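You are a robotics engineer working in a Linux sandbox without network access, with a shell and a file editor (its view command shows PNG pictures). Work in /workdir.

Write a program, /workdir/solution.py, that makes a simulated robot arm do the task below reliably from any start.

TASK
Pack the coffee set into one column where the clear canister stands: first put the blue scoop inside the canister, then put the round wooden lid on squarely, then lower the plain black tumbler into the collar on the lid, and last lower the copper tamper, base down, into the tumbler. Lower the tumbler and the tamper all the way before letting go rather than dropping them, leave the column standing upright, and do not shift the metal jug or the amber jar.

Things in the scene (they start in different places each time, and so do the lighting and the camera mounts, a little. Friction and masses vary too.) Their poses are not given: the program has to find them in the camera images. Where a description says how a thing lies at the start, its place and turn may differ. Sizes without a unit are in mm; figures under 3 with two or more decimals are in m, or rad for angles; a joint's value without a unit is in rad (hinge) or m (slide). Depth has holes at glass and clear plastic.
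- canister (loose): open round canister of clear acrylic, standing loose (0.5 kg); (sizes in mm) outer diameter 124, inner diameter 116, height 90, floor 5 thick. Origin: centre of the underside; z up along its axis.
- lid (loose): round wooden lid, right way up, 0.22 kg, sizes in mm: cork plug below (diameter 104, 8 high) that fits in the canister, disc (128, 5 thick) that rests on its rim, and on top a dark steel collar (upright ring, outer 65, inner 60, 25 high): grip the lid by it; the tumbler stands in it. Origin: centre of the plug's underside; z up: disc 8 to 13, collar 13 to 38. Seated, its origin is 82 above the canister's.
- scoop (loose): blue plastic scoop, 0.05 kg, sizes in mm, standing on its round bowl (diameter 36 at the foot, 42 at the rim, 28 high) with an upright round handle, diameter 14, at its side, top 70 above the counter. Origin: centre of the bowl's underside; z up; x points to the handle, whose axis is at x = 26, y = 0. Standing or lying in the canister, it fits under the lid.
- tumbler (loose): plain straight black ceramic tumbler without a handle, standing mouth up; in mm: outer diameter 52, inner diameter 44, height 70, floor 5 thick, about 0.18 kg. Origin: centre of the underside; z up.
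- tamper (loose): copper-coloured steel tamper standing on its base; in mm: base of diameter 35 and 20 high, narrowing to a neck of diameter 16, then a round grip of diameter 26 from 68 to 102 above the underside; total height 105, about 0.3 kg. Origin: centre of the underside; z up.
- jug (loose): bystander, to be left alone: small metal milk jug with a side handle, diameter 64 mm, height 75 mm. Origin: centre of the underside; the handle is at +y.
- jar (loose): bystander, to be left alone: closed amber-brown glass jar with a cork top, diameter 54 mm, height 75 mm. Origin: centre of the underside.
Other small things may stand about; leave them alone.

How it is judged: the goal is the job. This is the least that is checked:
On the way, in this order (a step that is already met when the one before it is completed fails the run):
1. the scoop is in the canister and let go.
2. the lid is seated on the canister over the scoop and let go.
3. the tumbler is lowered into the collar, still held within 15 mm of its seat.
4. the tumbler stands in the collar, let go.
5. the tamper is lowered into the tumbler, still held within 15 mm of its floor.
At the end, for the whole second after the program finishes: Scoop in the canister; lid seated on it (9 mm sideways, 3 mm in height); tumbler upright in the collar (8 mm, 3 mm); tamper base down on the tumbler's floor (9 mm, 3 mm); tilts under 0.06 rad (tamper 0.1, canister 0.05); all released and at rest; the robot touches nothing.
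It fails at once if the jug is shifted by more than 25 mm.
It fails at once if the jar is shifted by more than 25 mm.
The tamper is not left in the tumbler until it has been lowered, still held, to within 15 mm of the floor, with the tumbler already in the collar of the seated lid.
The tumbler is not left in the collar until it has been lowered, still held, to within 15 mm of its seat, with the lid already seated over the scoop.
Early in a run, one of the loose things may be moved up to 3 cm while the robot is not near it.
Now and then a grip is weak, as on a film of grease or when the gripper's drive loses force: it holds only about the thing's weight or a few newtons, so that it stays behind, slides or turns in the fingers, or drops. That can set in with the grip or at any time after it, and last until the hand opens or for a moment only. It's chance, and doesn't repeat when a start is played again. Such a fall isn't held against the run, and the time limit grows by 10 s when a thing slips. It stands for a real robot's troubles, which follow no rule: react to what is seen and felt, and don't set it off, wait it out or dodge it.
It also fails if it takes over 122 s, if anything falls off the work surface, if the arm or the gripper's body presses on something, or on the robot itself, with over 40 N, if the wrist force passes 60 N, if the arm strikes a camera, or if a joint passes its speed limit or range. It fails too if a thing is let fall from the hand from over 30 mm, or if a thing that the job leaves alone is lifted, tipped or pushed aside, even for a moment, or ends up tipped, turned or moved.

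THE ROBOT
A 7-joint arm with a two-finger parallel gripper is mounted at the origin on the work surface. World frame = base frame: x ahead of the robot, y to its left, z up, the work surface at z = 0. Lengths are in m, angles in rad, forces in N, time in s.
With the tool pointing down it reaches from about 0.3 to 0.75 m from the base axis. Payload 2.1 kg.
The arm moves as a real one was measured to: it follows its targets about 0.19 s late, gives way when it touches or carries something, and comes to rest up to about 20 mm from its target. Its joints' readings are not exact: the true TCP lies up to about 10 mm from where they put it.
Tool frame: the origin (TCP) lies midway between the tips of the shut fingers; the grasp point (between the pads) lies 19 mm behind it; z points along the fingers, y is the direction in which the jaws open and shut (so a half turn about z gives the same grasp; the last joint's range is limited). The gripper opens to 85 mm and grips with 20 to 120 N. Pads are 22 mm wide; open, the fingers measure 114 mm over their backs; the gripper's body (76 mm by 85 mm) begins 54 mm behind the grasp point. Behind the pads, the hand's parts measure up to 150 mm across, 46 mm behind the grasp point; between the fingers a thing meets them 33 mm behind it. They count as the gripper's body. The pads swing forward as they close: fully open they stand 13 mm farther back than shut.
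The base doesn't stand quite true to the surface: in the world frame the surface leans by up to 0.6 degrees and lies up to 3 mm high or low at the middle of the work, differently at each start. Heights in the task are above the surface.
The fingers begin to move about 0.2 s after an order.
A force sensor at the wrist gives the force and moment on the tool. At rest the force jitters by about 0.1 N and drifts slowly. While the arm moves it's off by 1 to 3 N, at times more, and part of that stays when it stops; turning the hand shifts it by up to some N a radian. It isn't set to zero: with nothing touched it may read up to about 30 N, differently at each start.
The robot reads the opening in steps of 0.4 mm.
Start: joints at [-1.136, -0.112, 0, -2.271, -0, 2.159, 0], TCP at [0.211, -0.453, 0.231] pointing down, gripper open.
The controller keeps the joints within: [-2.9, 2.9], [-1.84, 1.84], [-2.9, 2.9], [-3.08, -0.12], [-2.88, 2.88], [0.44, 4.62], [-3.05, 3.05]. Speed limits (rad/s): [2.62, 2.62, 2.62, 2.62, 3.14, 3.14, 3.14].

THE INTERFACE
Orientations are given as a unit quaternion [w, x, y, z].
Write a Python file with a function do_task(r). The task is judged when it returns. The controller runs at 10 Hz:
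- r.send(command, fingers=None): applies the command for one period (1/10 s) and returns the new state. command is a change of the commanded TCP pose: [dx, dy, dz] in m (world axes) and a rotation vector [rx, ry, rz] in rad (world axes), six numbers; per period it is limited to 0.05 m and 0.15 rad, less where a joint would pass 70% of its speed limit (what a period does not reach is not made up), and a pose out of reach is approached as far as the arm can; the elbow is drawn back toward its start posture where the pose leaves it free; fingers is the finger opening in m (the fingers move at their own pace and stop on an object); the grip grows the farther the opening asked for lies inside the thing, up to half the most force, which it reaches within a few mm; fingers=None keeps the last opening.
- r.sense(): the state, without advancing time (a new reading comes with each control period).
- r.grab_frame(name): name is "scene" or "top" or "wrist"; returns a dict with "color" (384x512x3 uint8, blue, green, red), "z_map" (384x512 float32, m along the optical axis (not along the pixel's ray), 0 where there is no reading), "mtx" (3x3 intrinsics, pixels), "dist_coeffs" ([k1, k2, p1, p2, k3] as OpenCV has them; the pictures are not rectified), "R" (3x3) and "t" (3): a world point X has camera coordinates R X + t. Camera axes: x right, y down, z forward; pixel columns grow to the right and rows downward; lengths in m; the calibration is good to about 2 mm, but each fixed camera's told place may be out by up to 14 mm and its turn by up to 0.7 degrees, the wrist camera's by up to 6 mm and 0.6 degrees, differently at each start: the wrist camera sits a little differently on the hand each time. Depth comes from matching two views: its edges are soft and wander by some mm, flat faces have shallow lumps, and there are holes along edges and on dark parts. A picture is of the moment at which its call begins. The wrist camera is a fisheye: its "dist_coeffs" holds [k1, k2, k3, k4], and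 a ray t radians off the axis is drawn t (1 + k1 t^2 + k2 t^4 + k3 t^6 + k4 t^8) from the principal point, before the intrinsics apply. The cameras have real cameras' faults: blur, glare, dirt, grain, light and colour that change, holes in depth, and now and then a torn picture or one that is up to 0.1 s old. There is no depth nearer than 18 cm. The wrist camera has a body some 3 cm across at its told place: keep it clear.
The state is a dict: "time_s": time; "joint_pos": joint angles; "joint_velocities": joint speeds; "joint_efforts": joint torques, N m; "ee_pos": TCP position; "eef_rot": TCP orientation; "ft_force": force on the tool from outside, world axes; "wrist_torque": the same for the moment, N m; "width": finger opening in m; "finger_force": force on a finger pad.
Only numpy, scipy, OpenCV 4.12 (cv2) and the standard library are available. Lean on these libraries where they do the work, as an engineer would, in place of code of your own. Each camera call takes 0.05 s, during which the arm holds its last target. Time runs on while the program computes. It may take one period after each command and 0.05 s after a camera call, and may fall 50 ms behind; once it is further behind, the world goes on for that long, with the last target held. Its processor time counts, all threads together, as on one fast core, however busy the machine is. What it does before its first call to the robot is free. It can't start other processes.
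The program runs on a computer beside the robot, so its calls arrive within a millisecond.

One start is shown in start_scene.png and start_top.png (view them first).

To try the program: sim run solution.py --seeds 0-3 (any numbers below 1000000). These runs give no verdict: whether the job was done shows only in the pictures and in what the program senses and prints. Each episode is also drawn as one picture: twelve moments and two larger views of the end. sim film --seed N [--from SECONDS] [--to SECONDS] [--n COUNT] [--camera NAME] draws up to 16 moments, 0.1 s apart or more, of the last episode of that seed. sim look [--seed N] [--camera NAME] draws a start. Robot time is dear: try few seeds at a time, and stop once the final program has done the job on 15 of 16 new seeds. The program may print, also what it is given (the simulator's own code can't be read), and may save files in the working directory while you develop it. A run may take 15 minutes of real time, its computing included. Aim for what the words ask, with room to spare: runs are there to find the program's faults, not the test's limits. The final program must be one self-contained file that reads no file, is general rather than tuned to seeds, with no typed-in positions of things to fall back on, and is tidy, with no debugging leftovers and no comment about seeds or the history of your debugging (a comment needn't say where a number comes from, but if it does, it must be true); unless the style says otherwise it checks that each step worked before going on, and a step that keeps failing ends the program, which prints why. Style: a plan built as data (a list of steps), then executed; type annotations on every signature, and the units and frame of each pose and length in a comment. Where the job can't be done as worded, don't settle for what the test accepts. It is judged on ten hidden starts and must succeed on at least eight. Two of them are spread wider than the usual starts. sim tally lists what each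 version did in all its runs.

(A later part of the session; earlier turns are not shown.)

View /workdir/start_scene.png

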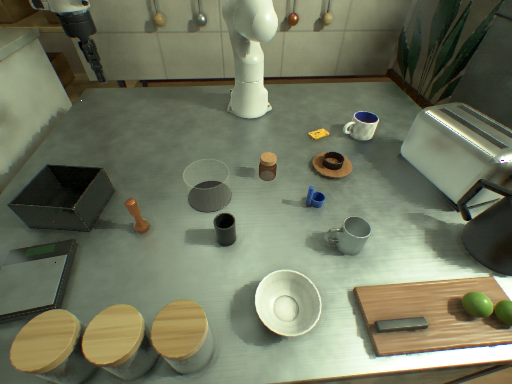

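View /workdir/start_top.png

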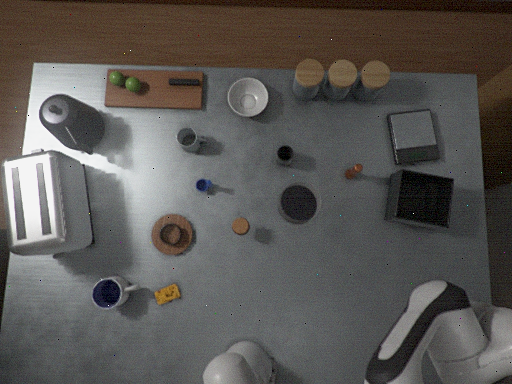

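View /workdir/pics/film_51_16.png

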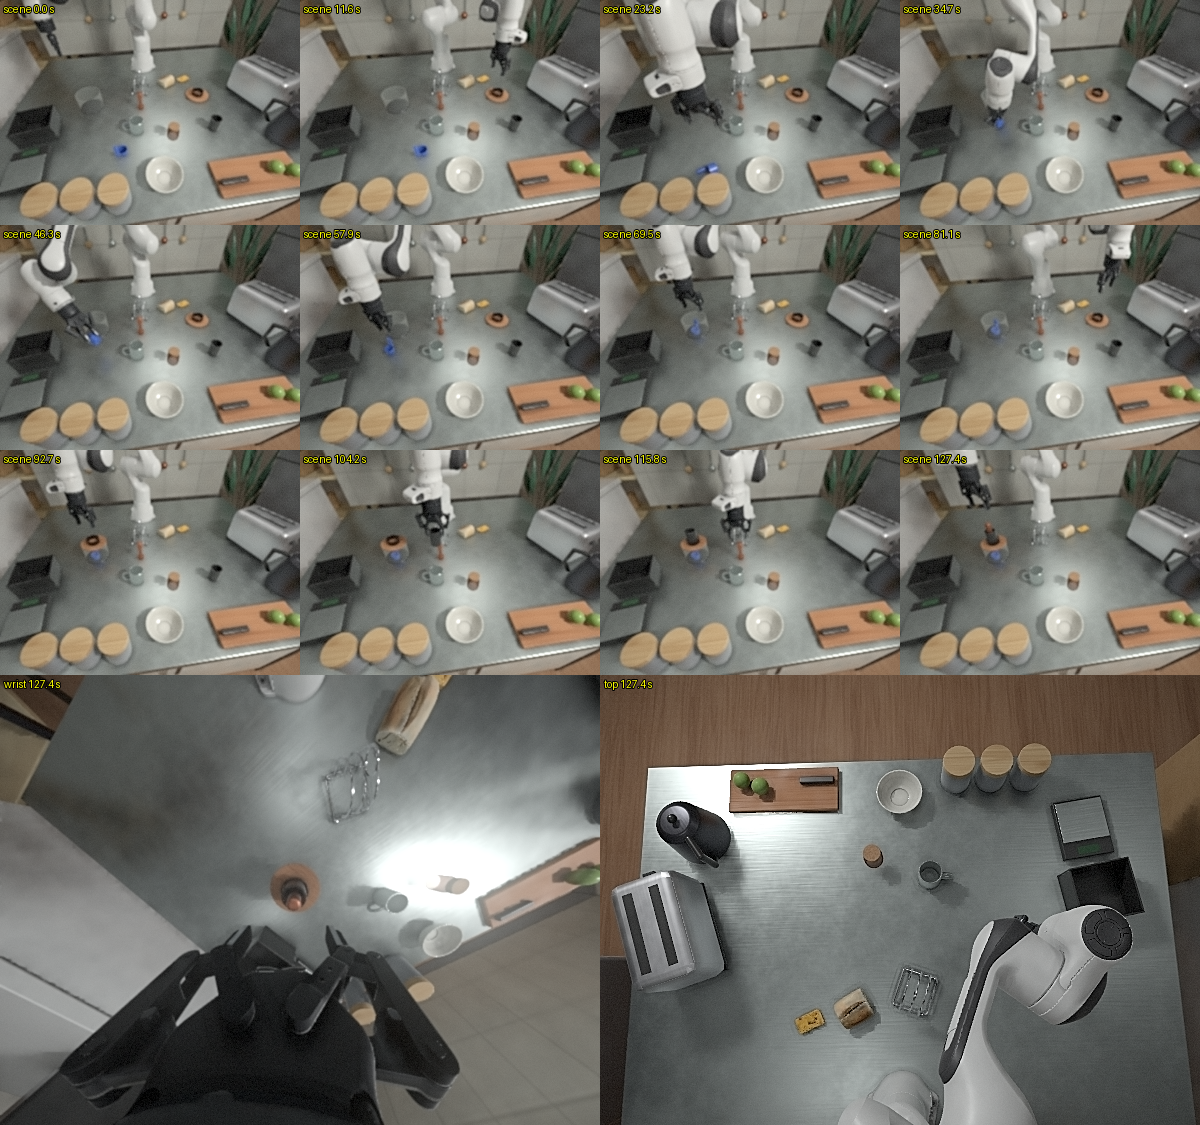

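```bash
cd /workdir && md5sum solution.py && sim run solution.py --seeds 100-103
```

```text
e0af02146066013281f4c2cfde082a27  solution.py
seed 100: ran (73.68 s, 1.02 s of it while the program computed)
  peaks (forces smoothed over 0.04 s; joint_speed as a share of its limit): {'wrist_N': 13.92, 'joint_speed': 0.47}
  printed:
    The column is packed, after 72.4 s
seed 101: ran (82.43 s, 1.18 s of it while the program computed)
  peaks (forces smoothed over 0.04 s; joint_speed as a share of its limit): {'wrist_N': 13.78, 'joint_speed': 0.47}
  printed:
    The column is packed, after 81.1 s
seed 102: ran (72.79 s, 1.04 s of it while the program computed)
  peaks (forces smoothed over 0.04 s; joint_speed as a share of its limit): {'wrist_N': 12.26, 'joint_speed': 0.49}
  printed:
    The column is packed, after 71.5 s
seed 103: ran (79.02 s, 1.27 s of it while the program computed)
  peaks (forces smoothed over 0.04 s; joint_speed as a share of its limit): {'wrist_N': 15.7, 'joint_speed': 0.41}
  printed:
    The column is packed, after 77.7 s
seed 100 drawn, picture: /workdir/pics/film_55_100.png
seed 101 drawn, picture: /workdir/pics/film_55_101.png
seed 102 drawn, picture: /workdir/pics/film_55_102.png
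seed 103 drawn, picture: /workdir/pics/film_55_103.png
4 run
```

View /workdir/pics/film_55_100.png

View /workdir/pics/film_55_101.png

View /workdir/pics/film_55_102.png

View /workdir/pics/film_55_103.png

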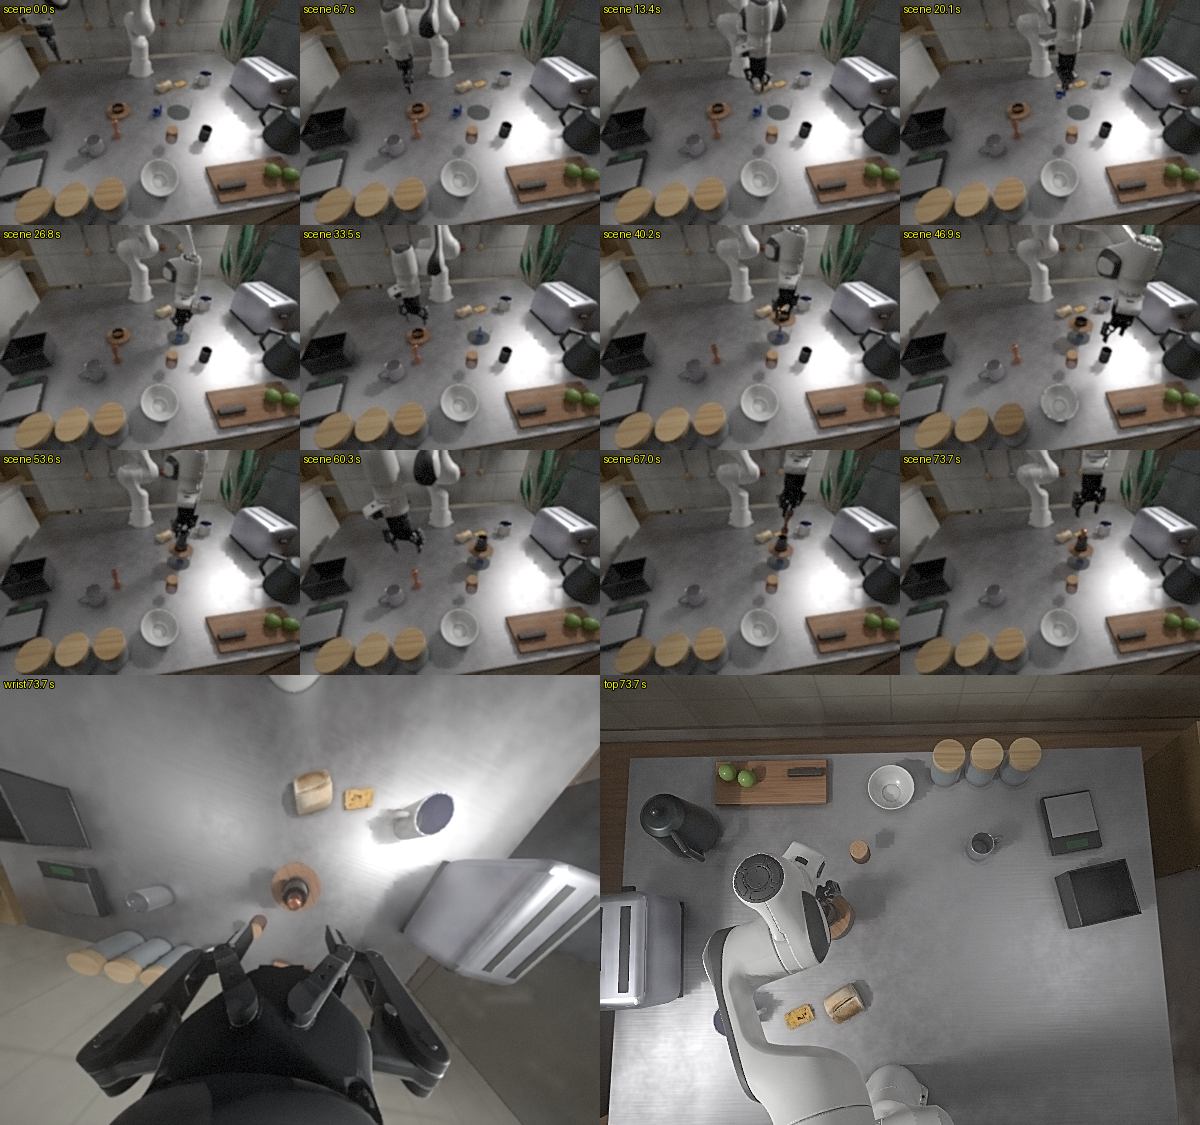

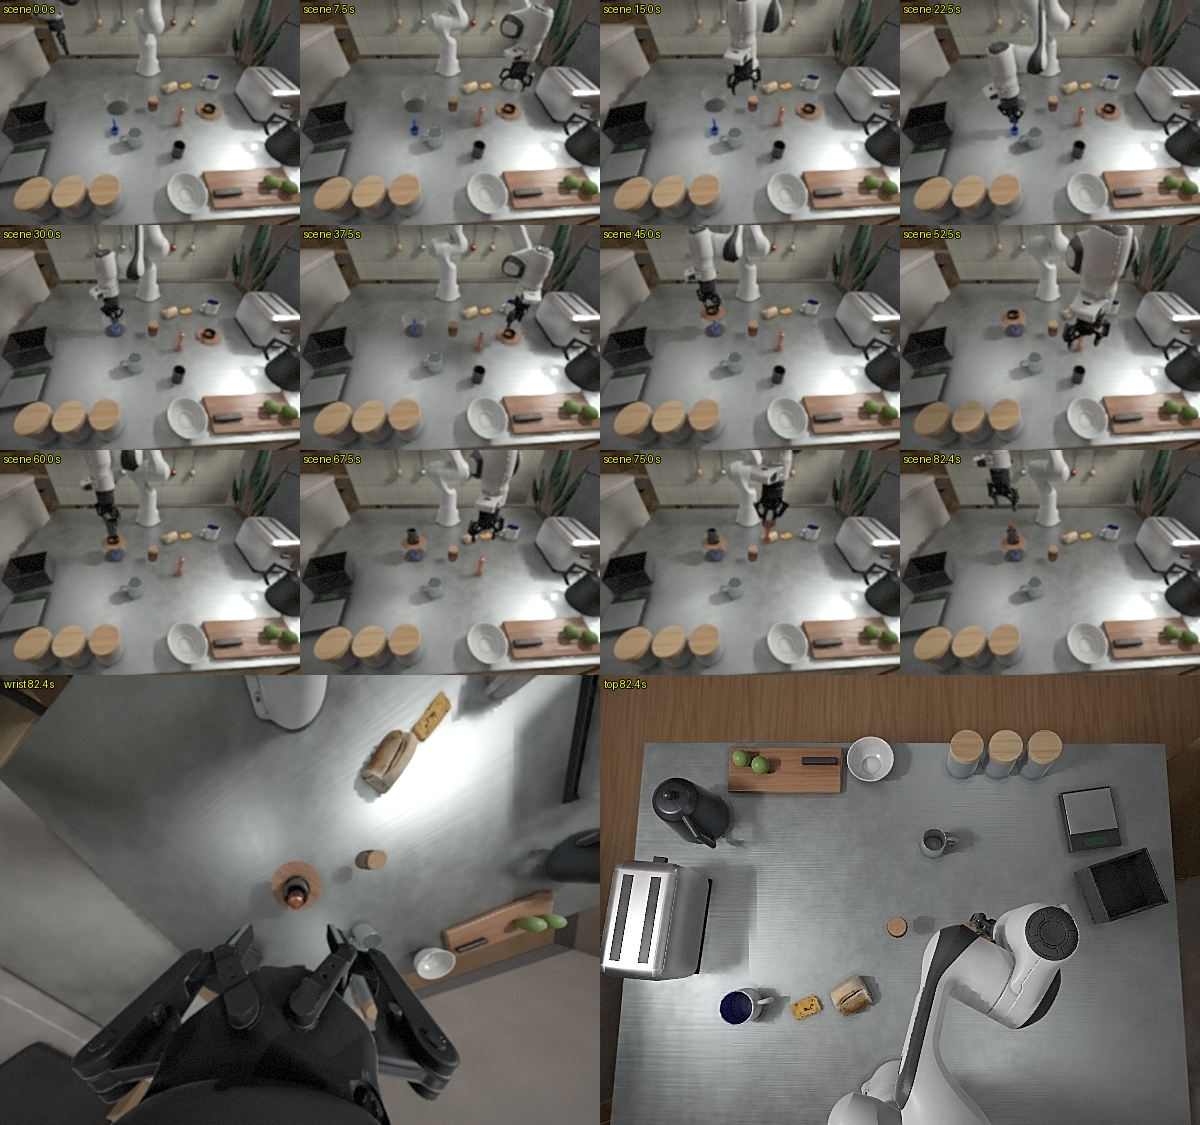

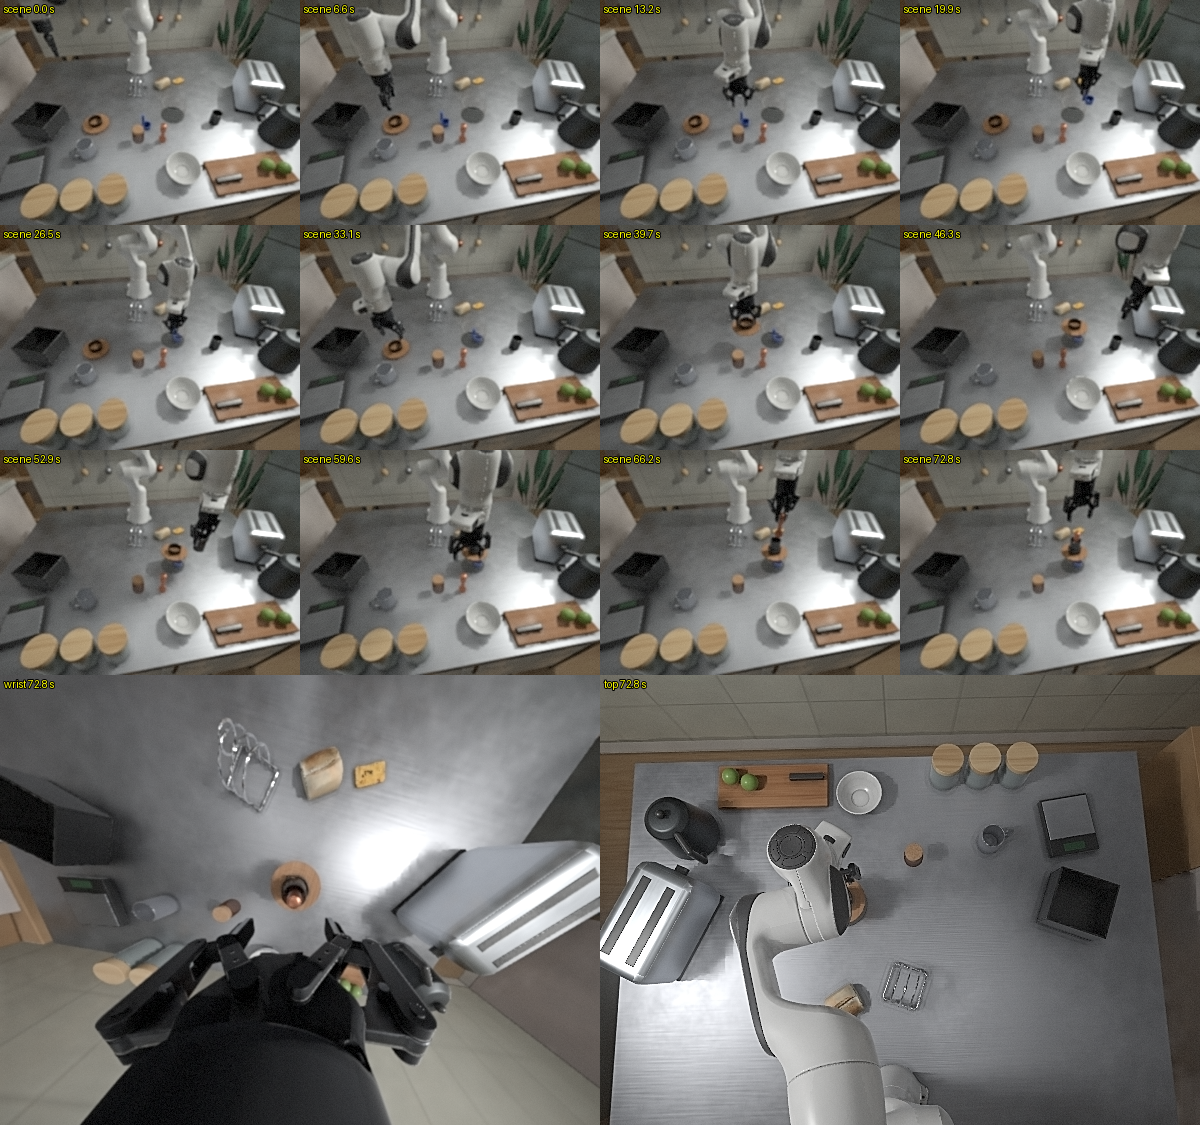

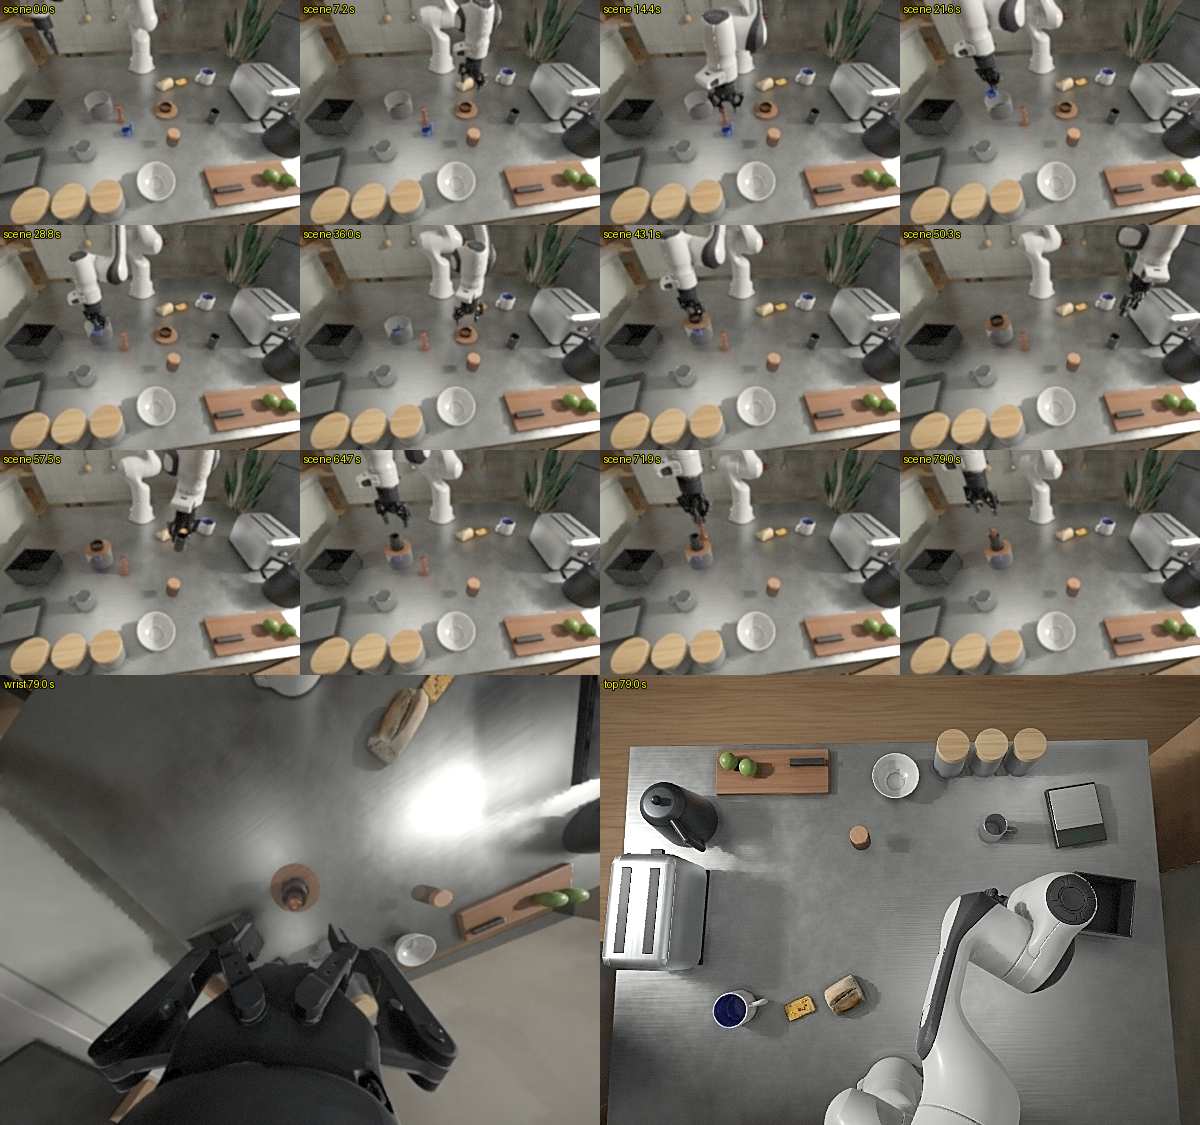

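```bash
cd /workdir && sim film --seed 103 --from 24 --to 33 --n 16 --camera wrist
```

```text
picture: /workdir/pics/part_1_103.png
```

View /workdir/pics/part_1_103.png

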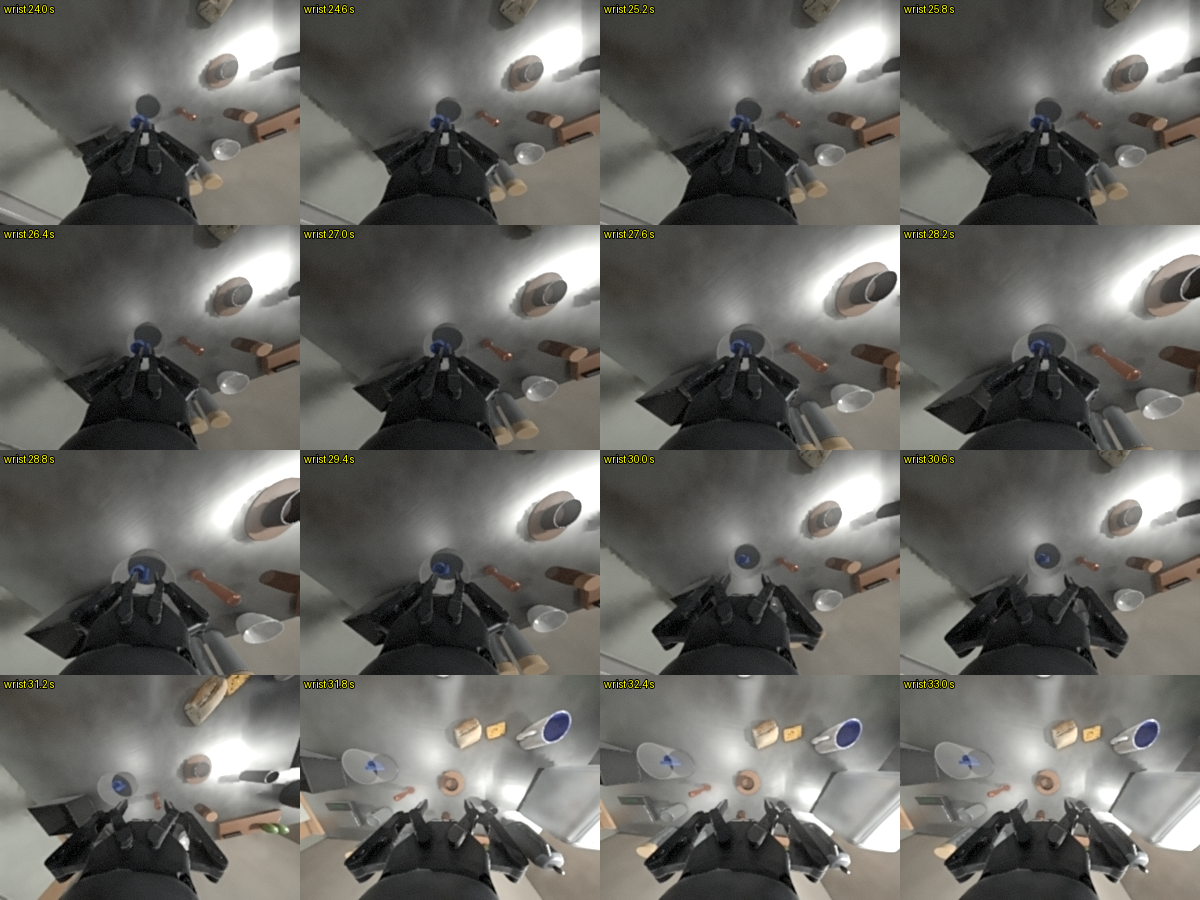

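```bash
cd /workdir && cat lg.py; python3 lg.py 12395 63.5 68.2; sim film --seed 103 --from 27.6 --to 29.1 --n 16 --camera scene
```

```text
import pickle,sys,numpy as np
np.set_printoptions(suppress=True,linewidth=200,formatter={'float':lambda x:'%6.1f'%x})
L,_=pickle.load(open(f'data/run_{sys.argv[1]}.pkl','rb'))
for s in L:
    if float(sys.argv[2])<=s['time_s']<=float(sys.argv[3]):
        print('%.1f'%s['time_s'],'z %.1f'%(s['pose'][2]*1e3),(s['pose']-s['goal'])[:5]*1e3,s['off'][:5]*1e3,s['ft_force'],'%.1f %.0f'%(s['width']*1e3,s['finger_force']))
63.5 z 176.6 [   7.7    2.2   -1.0    0.8    2.6] [   4.5    8.9    3.5  -10.3   -9.6] [   3.9   -0.8    4.3] 11.8 58
63.6 z 176.6 [   6.9    2.8   -1.1    0.2    1.8] [   2.9    8.1    3.8  -10.3   -9.9] [   4.5   -1.0    4.7] 11.8 58
63.7 z 175.8 [   7.9    2.0    4.2    0.3    1.8] [   1.4    7.1    4.1  -10.4  -10.4] [   4.5   -1.1    4.2] 11.8 58
63.8 z 173.3 [   7.9    1.4    7.7    0.7    2.3] [   0.6    6.2    4.8  -10.7  -11.1] [   4.4   -0.7    4.2] 11.8 58
63.9 z 168.5 [   6.3    1.1    8.9    1.0    3.2] [   0.3    5.2    5.6  -11.1  -12.3] [   4.2   -1.3    4.4] 11.8 58
64.0 z 163.2 [   3.2    1.2    6.0    0.8    3.4] [   0.7    4.6    6.2  -11.2  -13.2] [   3.2   -0.8    3.9] 11.8 58
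64.1 z 158.8 [   0.8    1.2    4.2    0.7    3.4] [   1.4    4.1    6.5  -11.2  -14.0] [   3.2   -0.9    3.6] 12.9 31
64.2 z 156.4 [  -0.3    0.9    4.3   -0.1    2.3] [   1.8    3.7    6.5  -11.0  -14.2] [   3.8   -1.4    3.5] 13.6 4
64.3 z 154.9 [  -0.9    1.1    5.3   -1.0    0.9] [   2.1    3.4    6.4  -10.5  -14.0] [   4.6   -0.9    3.6] 11.8 58
64.4 z 153.9 [  -1.1    1.2    6.8   -2.2   -0.9] [   2.3    3.1    6.0   -9.6  -13.3] [   4.1   -0.9    4.2] 11.8 58
64.5 z 152.7 [  -1.2    1.3    8.1   -3.0   -2.1] [   2.7    2.7    5.3   -8.6  -12.5] [   4.2   -1.2    4.3] 11.8 58
64.6 z 150.8 [  -1.3    1.2    6.7   -3.2   -2.5] [   3.0    2.5    4.6   -7.8  -11.9] [   4.4   -1.2    4.6] 11.8 58
64.7 z 148.6 [  -1.4    0.9    4.9   -2.6   -1.6] [   3.4    2.3    4.1   -7.4  -11.8] [   4.2   -1.1    4.6] 11.8 58
64.8 z 146.5 [  -1.4    0.6    5.4   -1.9   -0.6] [   3.8    2.2    3.8   -7.1  -12.0] [   3.9   -1.1    4.2] 11.8 58
64.9 z 144.6 [  -1.3    0.2    6.0   -1.7   -0.3] [   4.1    2.3    3.7   -6.6  -11.8] [   3.9   -0.5    4.1] 11.8 58
65.0 z 142.4 [  -1.0   -0.3    6.3   -1.7   -0.3] [   4.3    2.5    3.6   -6.1  -11.7] [   4.0   -0.7    4.3] 11.8 58
65.1 z 139.8 [  -0.7   -0.7    6.2   -1.5   -0.1] [   4.4    2.8    3.4   -5.8  -11.7] [   4.7   -1.0    4.8] 11.8 58
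65.2 z 137.1 [  -0.5   -1.0    6.0   -1.1    0.4] [   4.4    3.1    3.3   -5.7  -12.0] [   4.6   -0.9    4.2] 11.8 58
65.3 z 134.3 [  -0.4   -1.1    5.7   -0.8    0.8] [   4.5    3.4    3.3   -5.6  -12.3] [   4.4   -0.9    4.5] 11.8 58
65.4 z 131.6 [  -0.3   -1.2    9.0   -0.7    0.9] [   4.6    3.7    3.3   -5.4  -12.5] [   4.4   -1.2    4.4] 11.8 58
65.5 z 128.3 [  -0.3   -1.3   11.7   -1.2    0.1] [   4.7    4.1    3.3   -4.9  -12.3] [   3.7   -1.1    4.2] 11.8 58
65.6 z 123.6 [  -0.5   -1.3   12.9   -1.5   -0.6] [   4.9    4.4    3.3   -4.4  -11.9] [   3.7   -1.5    3.6] 11.8 58
65.7 z 117.7 [  -0.9   -1.1   13.1   -1.3   -0.4] [   5.3    4.6    3.2   -4.2  -11.9] [   4.0   -1.5    3.0] 11.8 58
65.8 z 111.5 [  -1.3   -1.1   12.9   -0.7    0.1] [   5.7    4.9    3.2   -4.2  -12.2] [   4.2   -0.8    3.7] 11.8 58
65.9 z 105.3 [  -1.5   -1.1   12.6   -0.4    0.5] [   6.1    5.2    3.3   -4.2  -12.4] [   4.8   -0.5    4.2] 11.8 58
66.0 z 99.2 [  -1.4   -1.3   12.6   -0.2    0.6] [   6.5    5.6    3.4   -4.1  -12.5] [   4.4   -1.1    4.6] 11.8 58
66.1 z 93.2 [  -1.3   -1.5   12.6   -0.2    0.5] [   6.8    6.1    3.4   -4.0  -12.6] [   4.0   -1.3    3.8] 11.8 58
66.2 z 87.4 [  -1.3   -1.7   12.8   -0.2    0.3] [   7.1    6.6    3.4   -4.0  -12.6] [   3.9   -1.0    3.7] 11.8 58
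66.3 z 81.6 [  -1.3   -1.8   13.0   -0.2    0.2] [   7.5    7.1    3.4   -3.9  -12.7] [   4.3   -1.4    3.4] 11.8 58
66.4 z 75.8 [  -1.4   -1.9    9.7   -0.1    0.1] [   7.9    7.6    3.3   -3.9  -12.7] [   3.8   -1.1    4.6] 11.8 58
66.5 z 70.6 [  -1.5   -1.9    7.0    0.5    0.8] [   8.3    8.1    3.3   -4.2  -13.1] [   3.5   -1.1    4.2] 11.8 58
66.6 z 66.8 [  -1.5   -1.9    5.7    0.9    1.2] [   8.7    8.5    3.2   -4.6  -13.6] [   4.0   -1.4    4.0] 11.8 58
66.7 z 64.9 [  -1.1   -1.8    6.2    0.5    0.6] [   8.9    9.0    3.0   -4.6  -13.5] [   2.9   -0.3    9.4] 11.8 59
66.8 z 65.0 [  -0.3   -2.2    8.9   -1.3   -2.1] [   8.9    9.0    3.0   -4.6  -13.5] [   3.5   -0.8    7.2] 11.8 59
66.9 z 64.7 [   0.1   -2.2   11.1   -2.5   -3.8] [   8.9    9.0    3.0   -4.6  -13.5] [   2.2   -0.4    9.7] 11.8 59
67.0 z 64.5 [   0.3   -2.2   -0.2   -3.5   -5.3] [   8.9    9.0    3.0   -4.6  -13.5] [   2.3    0.1   10.3] 11.8 59
67.1 z 64.7 [   0.4   -2.3    0.0   -3.7   -5.6] [   8.9    9.0    3.0   -4.6  -13.5] [   3.6   -0.6    7.8] 11.8 59
67.2 z 64.6 [   0.6   -2.0   -0.1   -3.5   -5.5] [   8.9    9.0    3.0   -4.6  -13.5] [   4.1   -1.0    4.9] 25.1 0
67.3 z 64.7 [   0.8   -1.7   -0.0   -3.5   -5.6] [   8.9    9.0    3.0   -4.6  -13.5] [   4.0   -0.9    4.6] 40.1 0
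67.4 z 64.6 [   0.9   -1.6   -0.1   -3.4   -5.6] [   8.9    9.0    3.0   -4.6  -13.5] [   4.3   -1.0    4.6] 41.9 0
67.5 z 64.7 [   0.9   -1.6   -4.8   -3.4   -5.7] [   8.9    9.0    3.0   -4.6  -13.5] [   4.2   -0.9    4.8] 41.9 0
67.6 z 64.7 [   0.8   -1.5  -17.1   -3.2   -5.4] [   8.9    9.0    3.0   -4.6  -13.5] [   4.3   -1.3    4.3] 41.9 0
67.7 z 67.0 [   0.7   -1.1  -31.6   -1.9   -3.5] [   8.9    9.0    3.0   -4.6  -13.5] [   3.2   -1.4    3.2] 41.9 0
67.8 z 76.1 [   2.6   -1.7  -40.7   -2.0   -3.4] [   8.9    9.0    3.0   -4.6  -13.5] [   4.8   -1.1    4.4] 41.9 0
67.9 z 92.7 [   6.3   -3.2  -41.0   -4.5   -6.1] [   8.9    9.0    3.0   -4.6  -13.5] [   4.5   -2.2    5.1] 41.9 0
68.0 z 113.0 [   9.5   -4.4  -32.9   -7.7   -9.6] [   8.9    9.0    3.0   -4.6  -13.5] [   4.2   -0.5    5.2] 41.9 0
68.1 z 132.3 [  11.0   -4.5  -18.3  -10.8  -13.0] [   8.9    9.0    3.0   -4.6  -13.5] [   3.7   -0.9    3.5] 41.9 0
picture: /workdir/pics/part_2_103.png
```

View /workdir/pics/part_2_103.png

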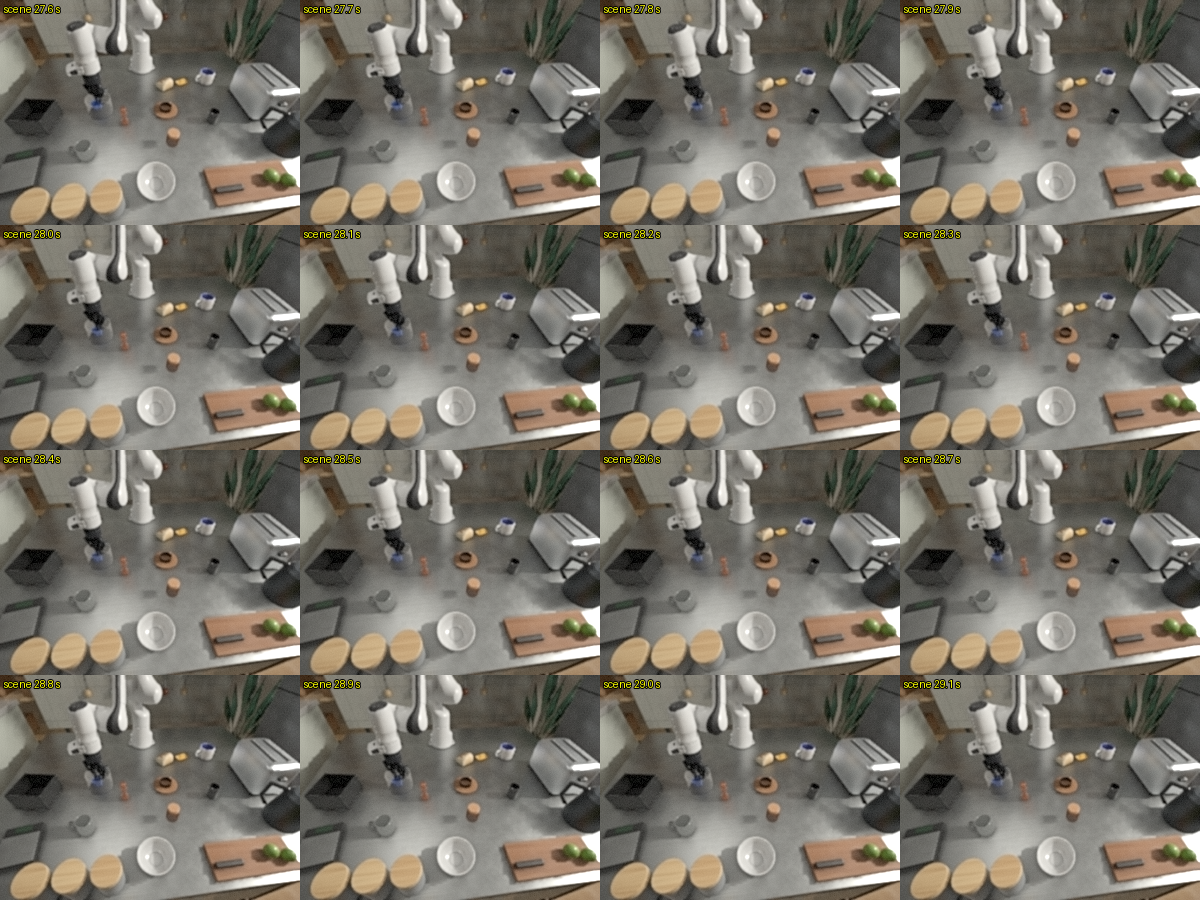

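```bash
cd /workdir && sim film --seed 103 --from 35 --to 35.1 --n 1 --camera top; sim film --seed 103 --from 35 --to 35.1 --n 1 --camera scene; python3 -c "
import cv2,glob
for f in sorted(glob.glob('pics/part_*_103.png')): print(f,cv2.imread(f).shape)"
```

```text
picture: /workdir/pics/part_3_103.png
picture: /workdir/pics/part_4_103.png
pics/part_1_103.png (900, 1200, 3)
pics/part_2_103.png (900, 1200, 3)
pics/part_3_103.png (450, 1200, 3)
pics/part_4_103.png (450, 1200, 3)
```

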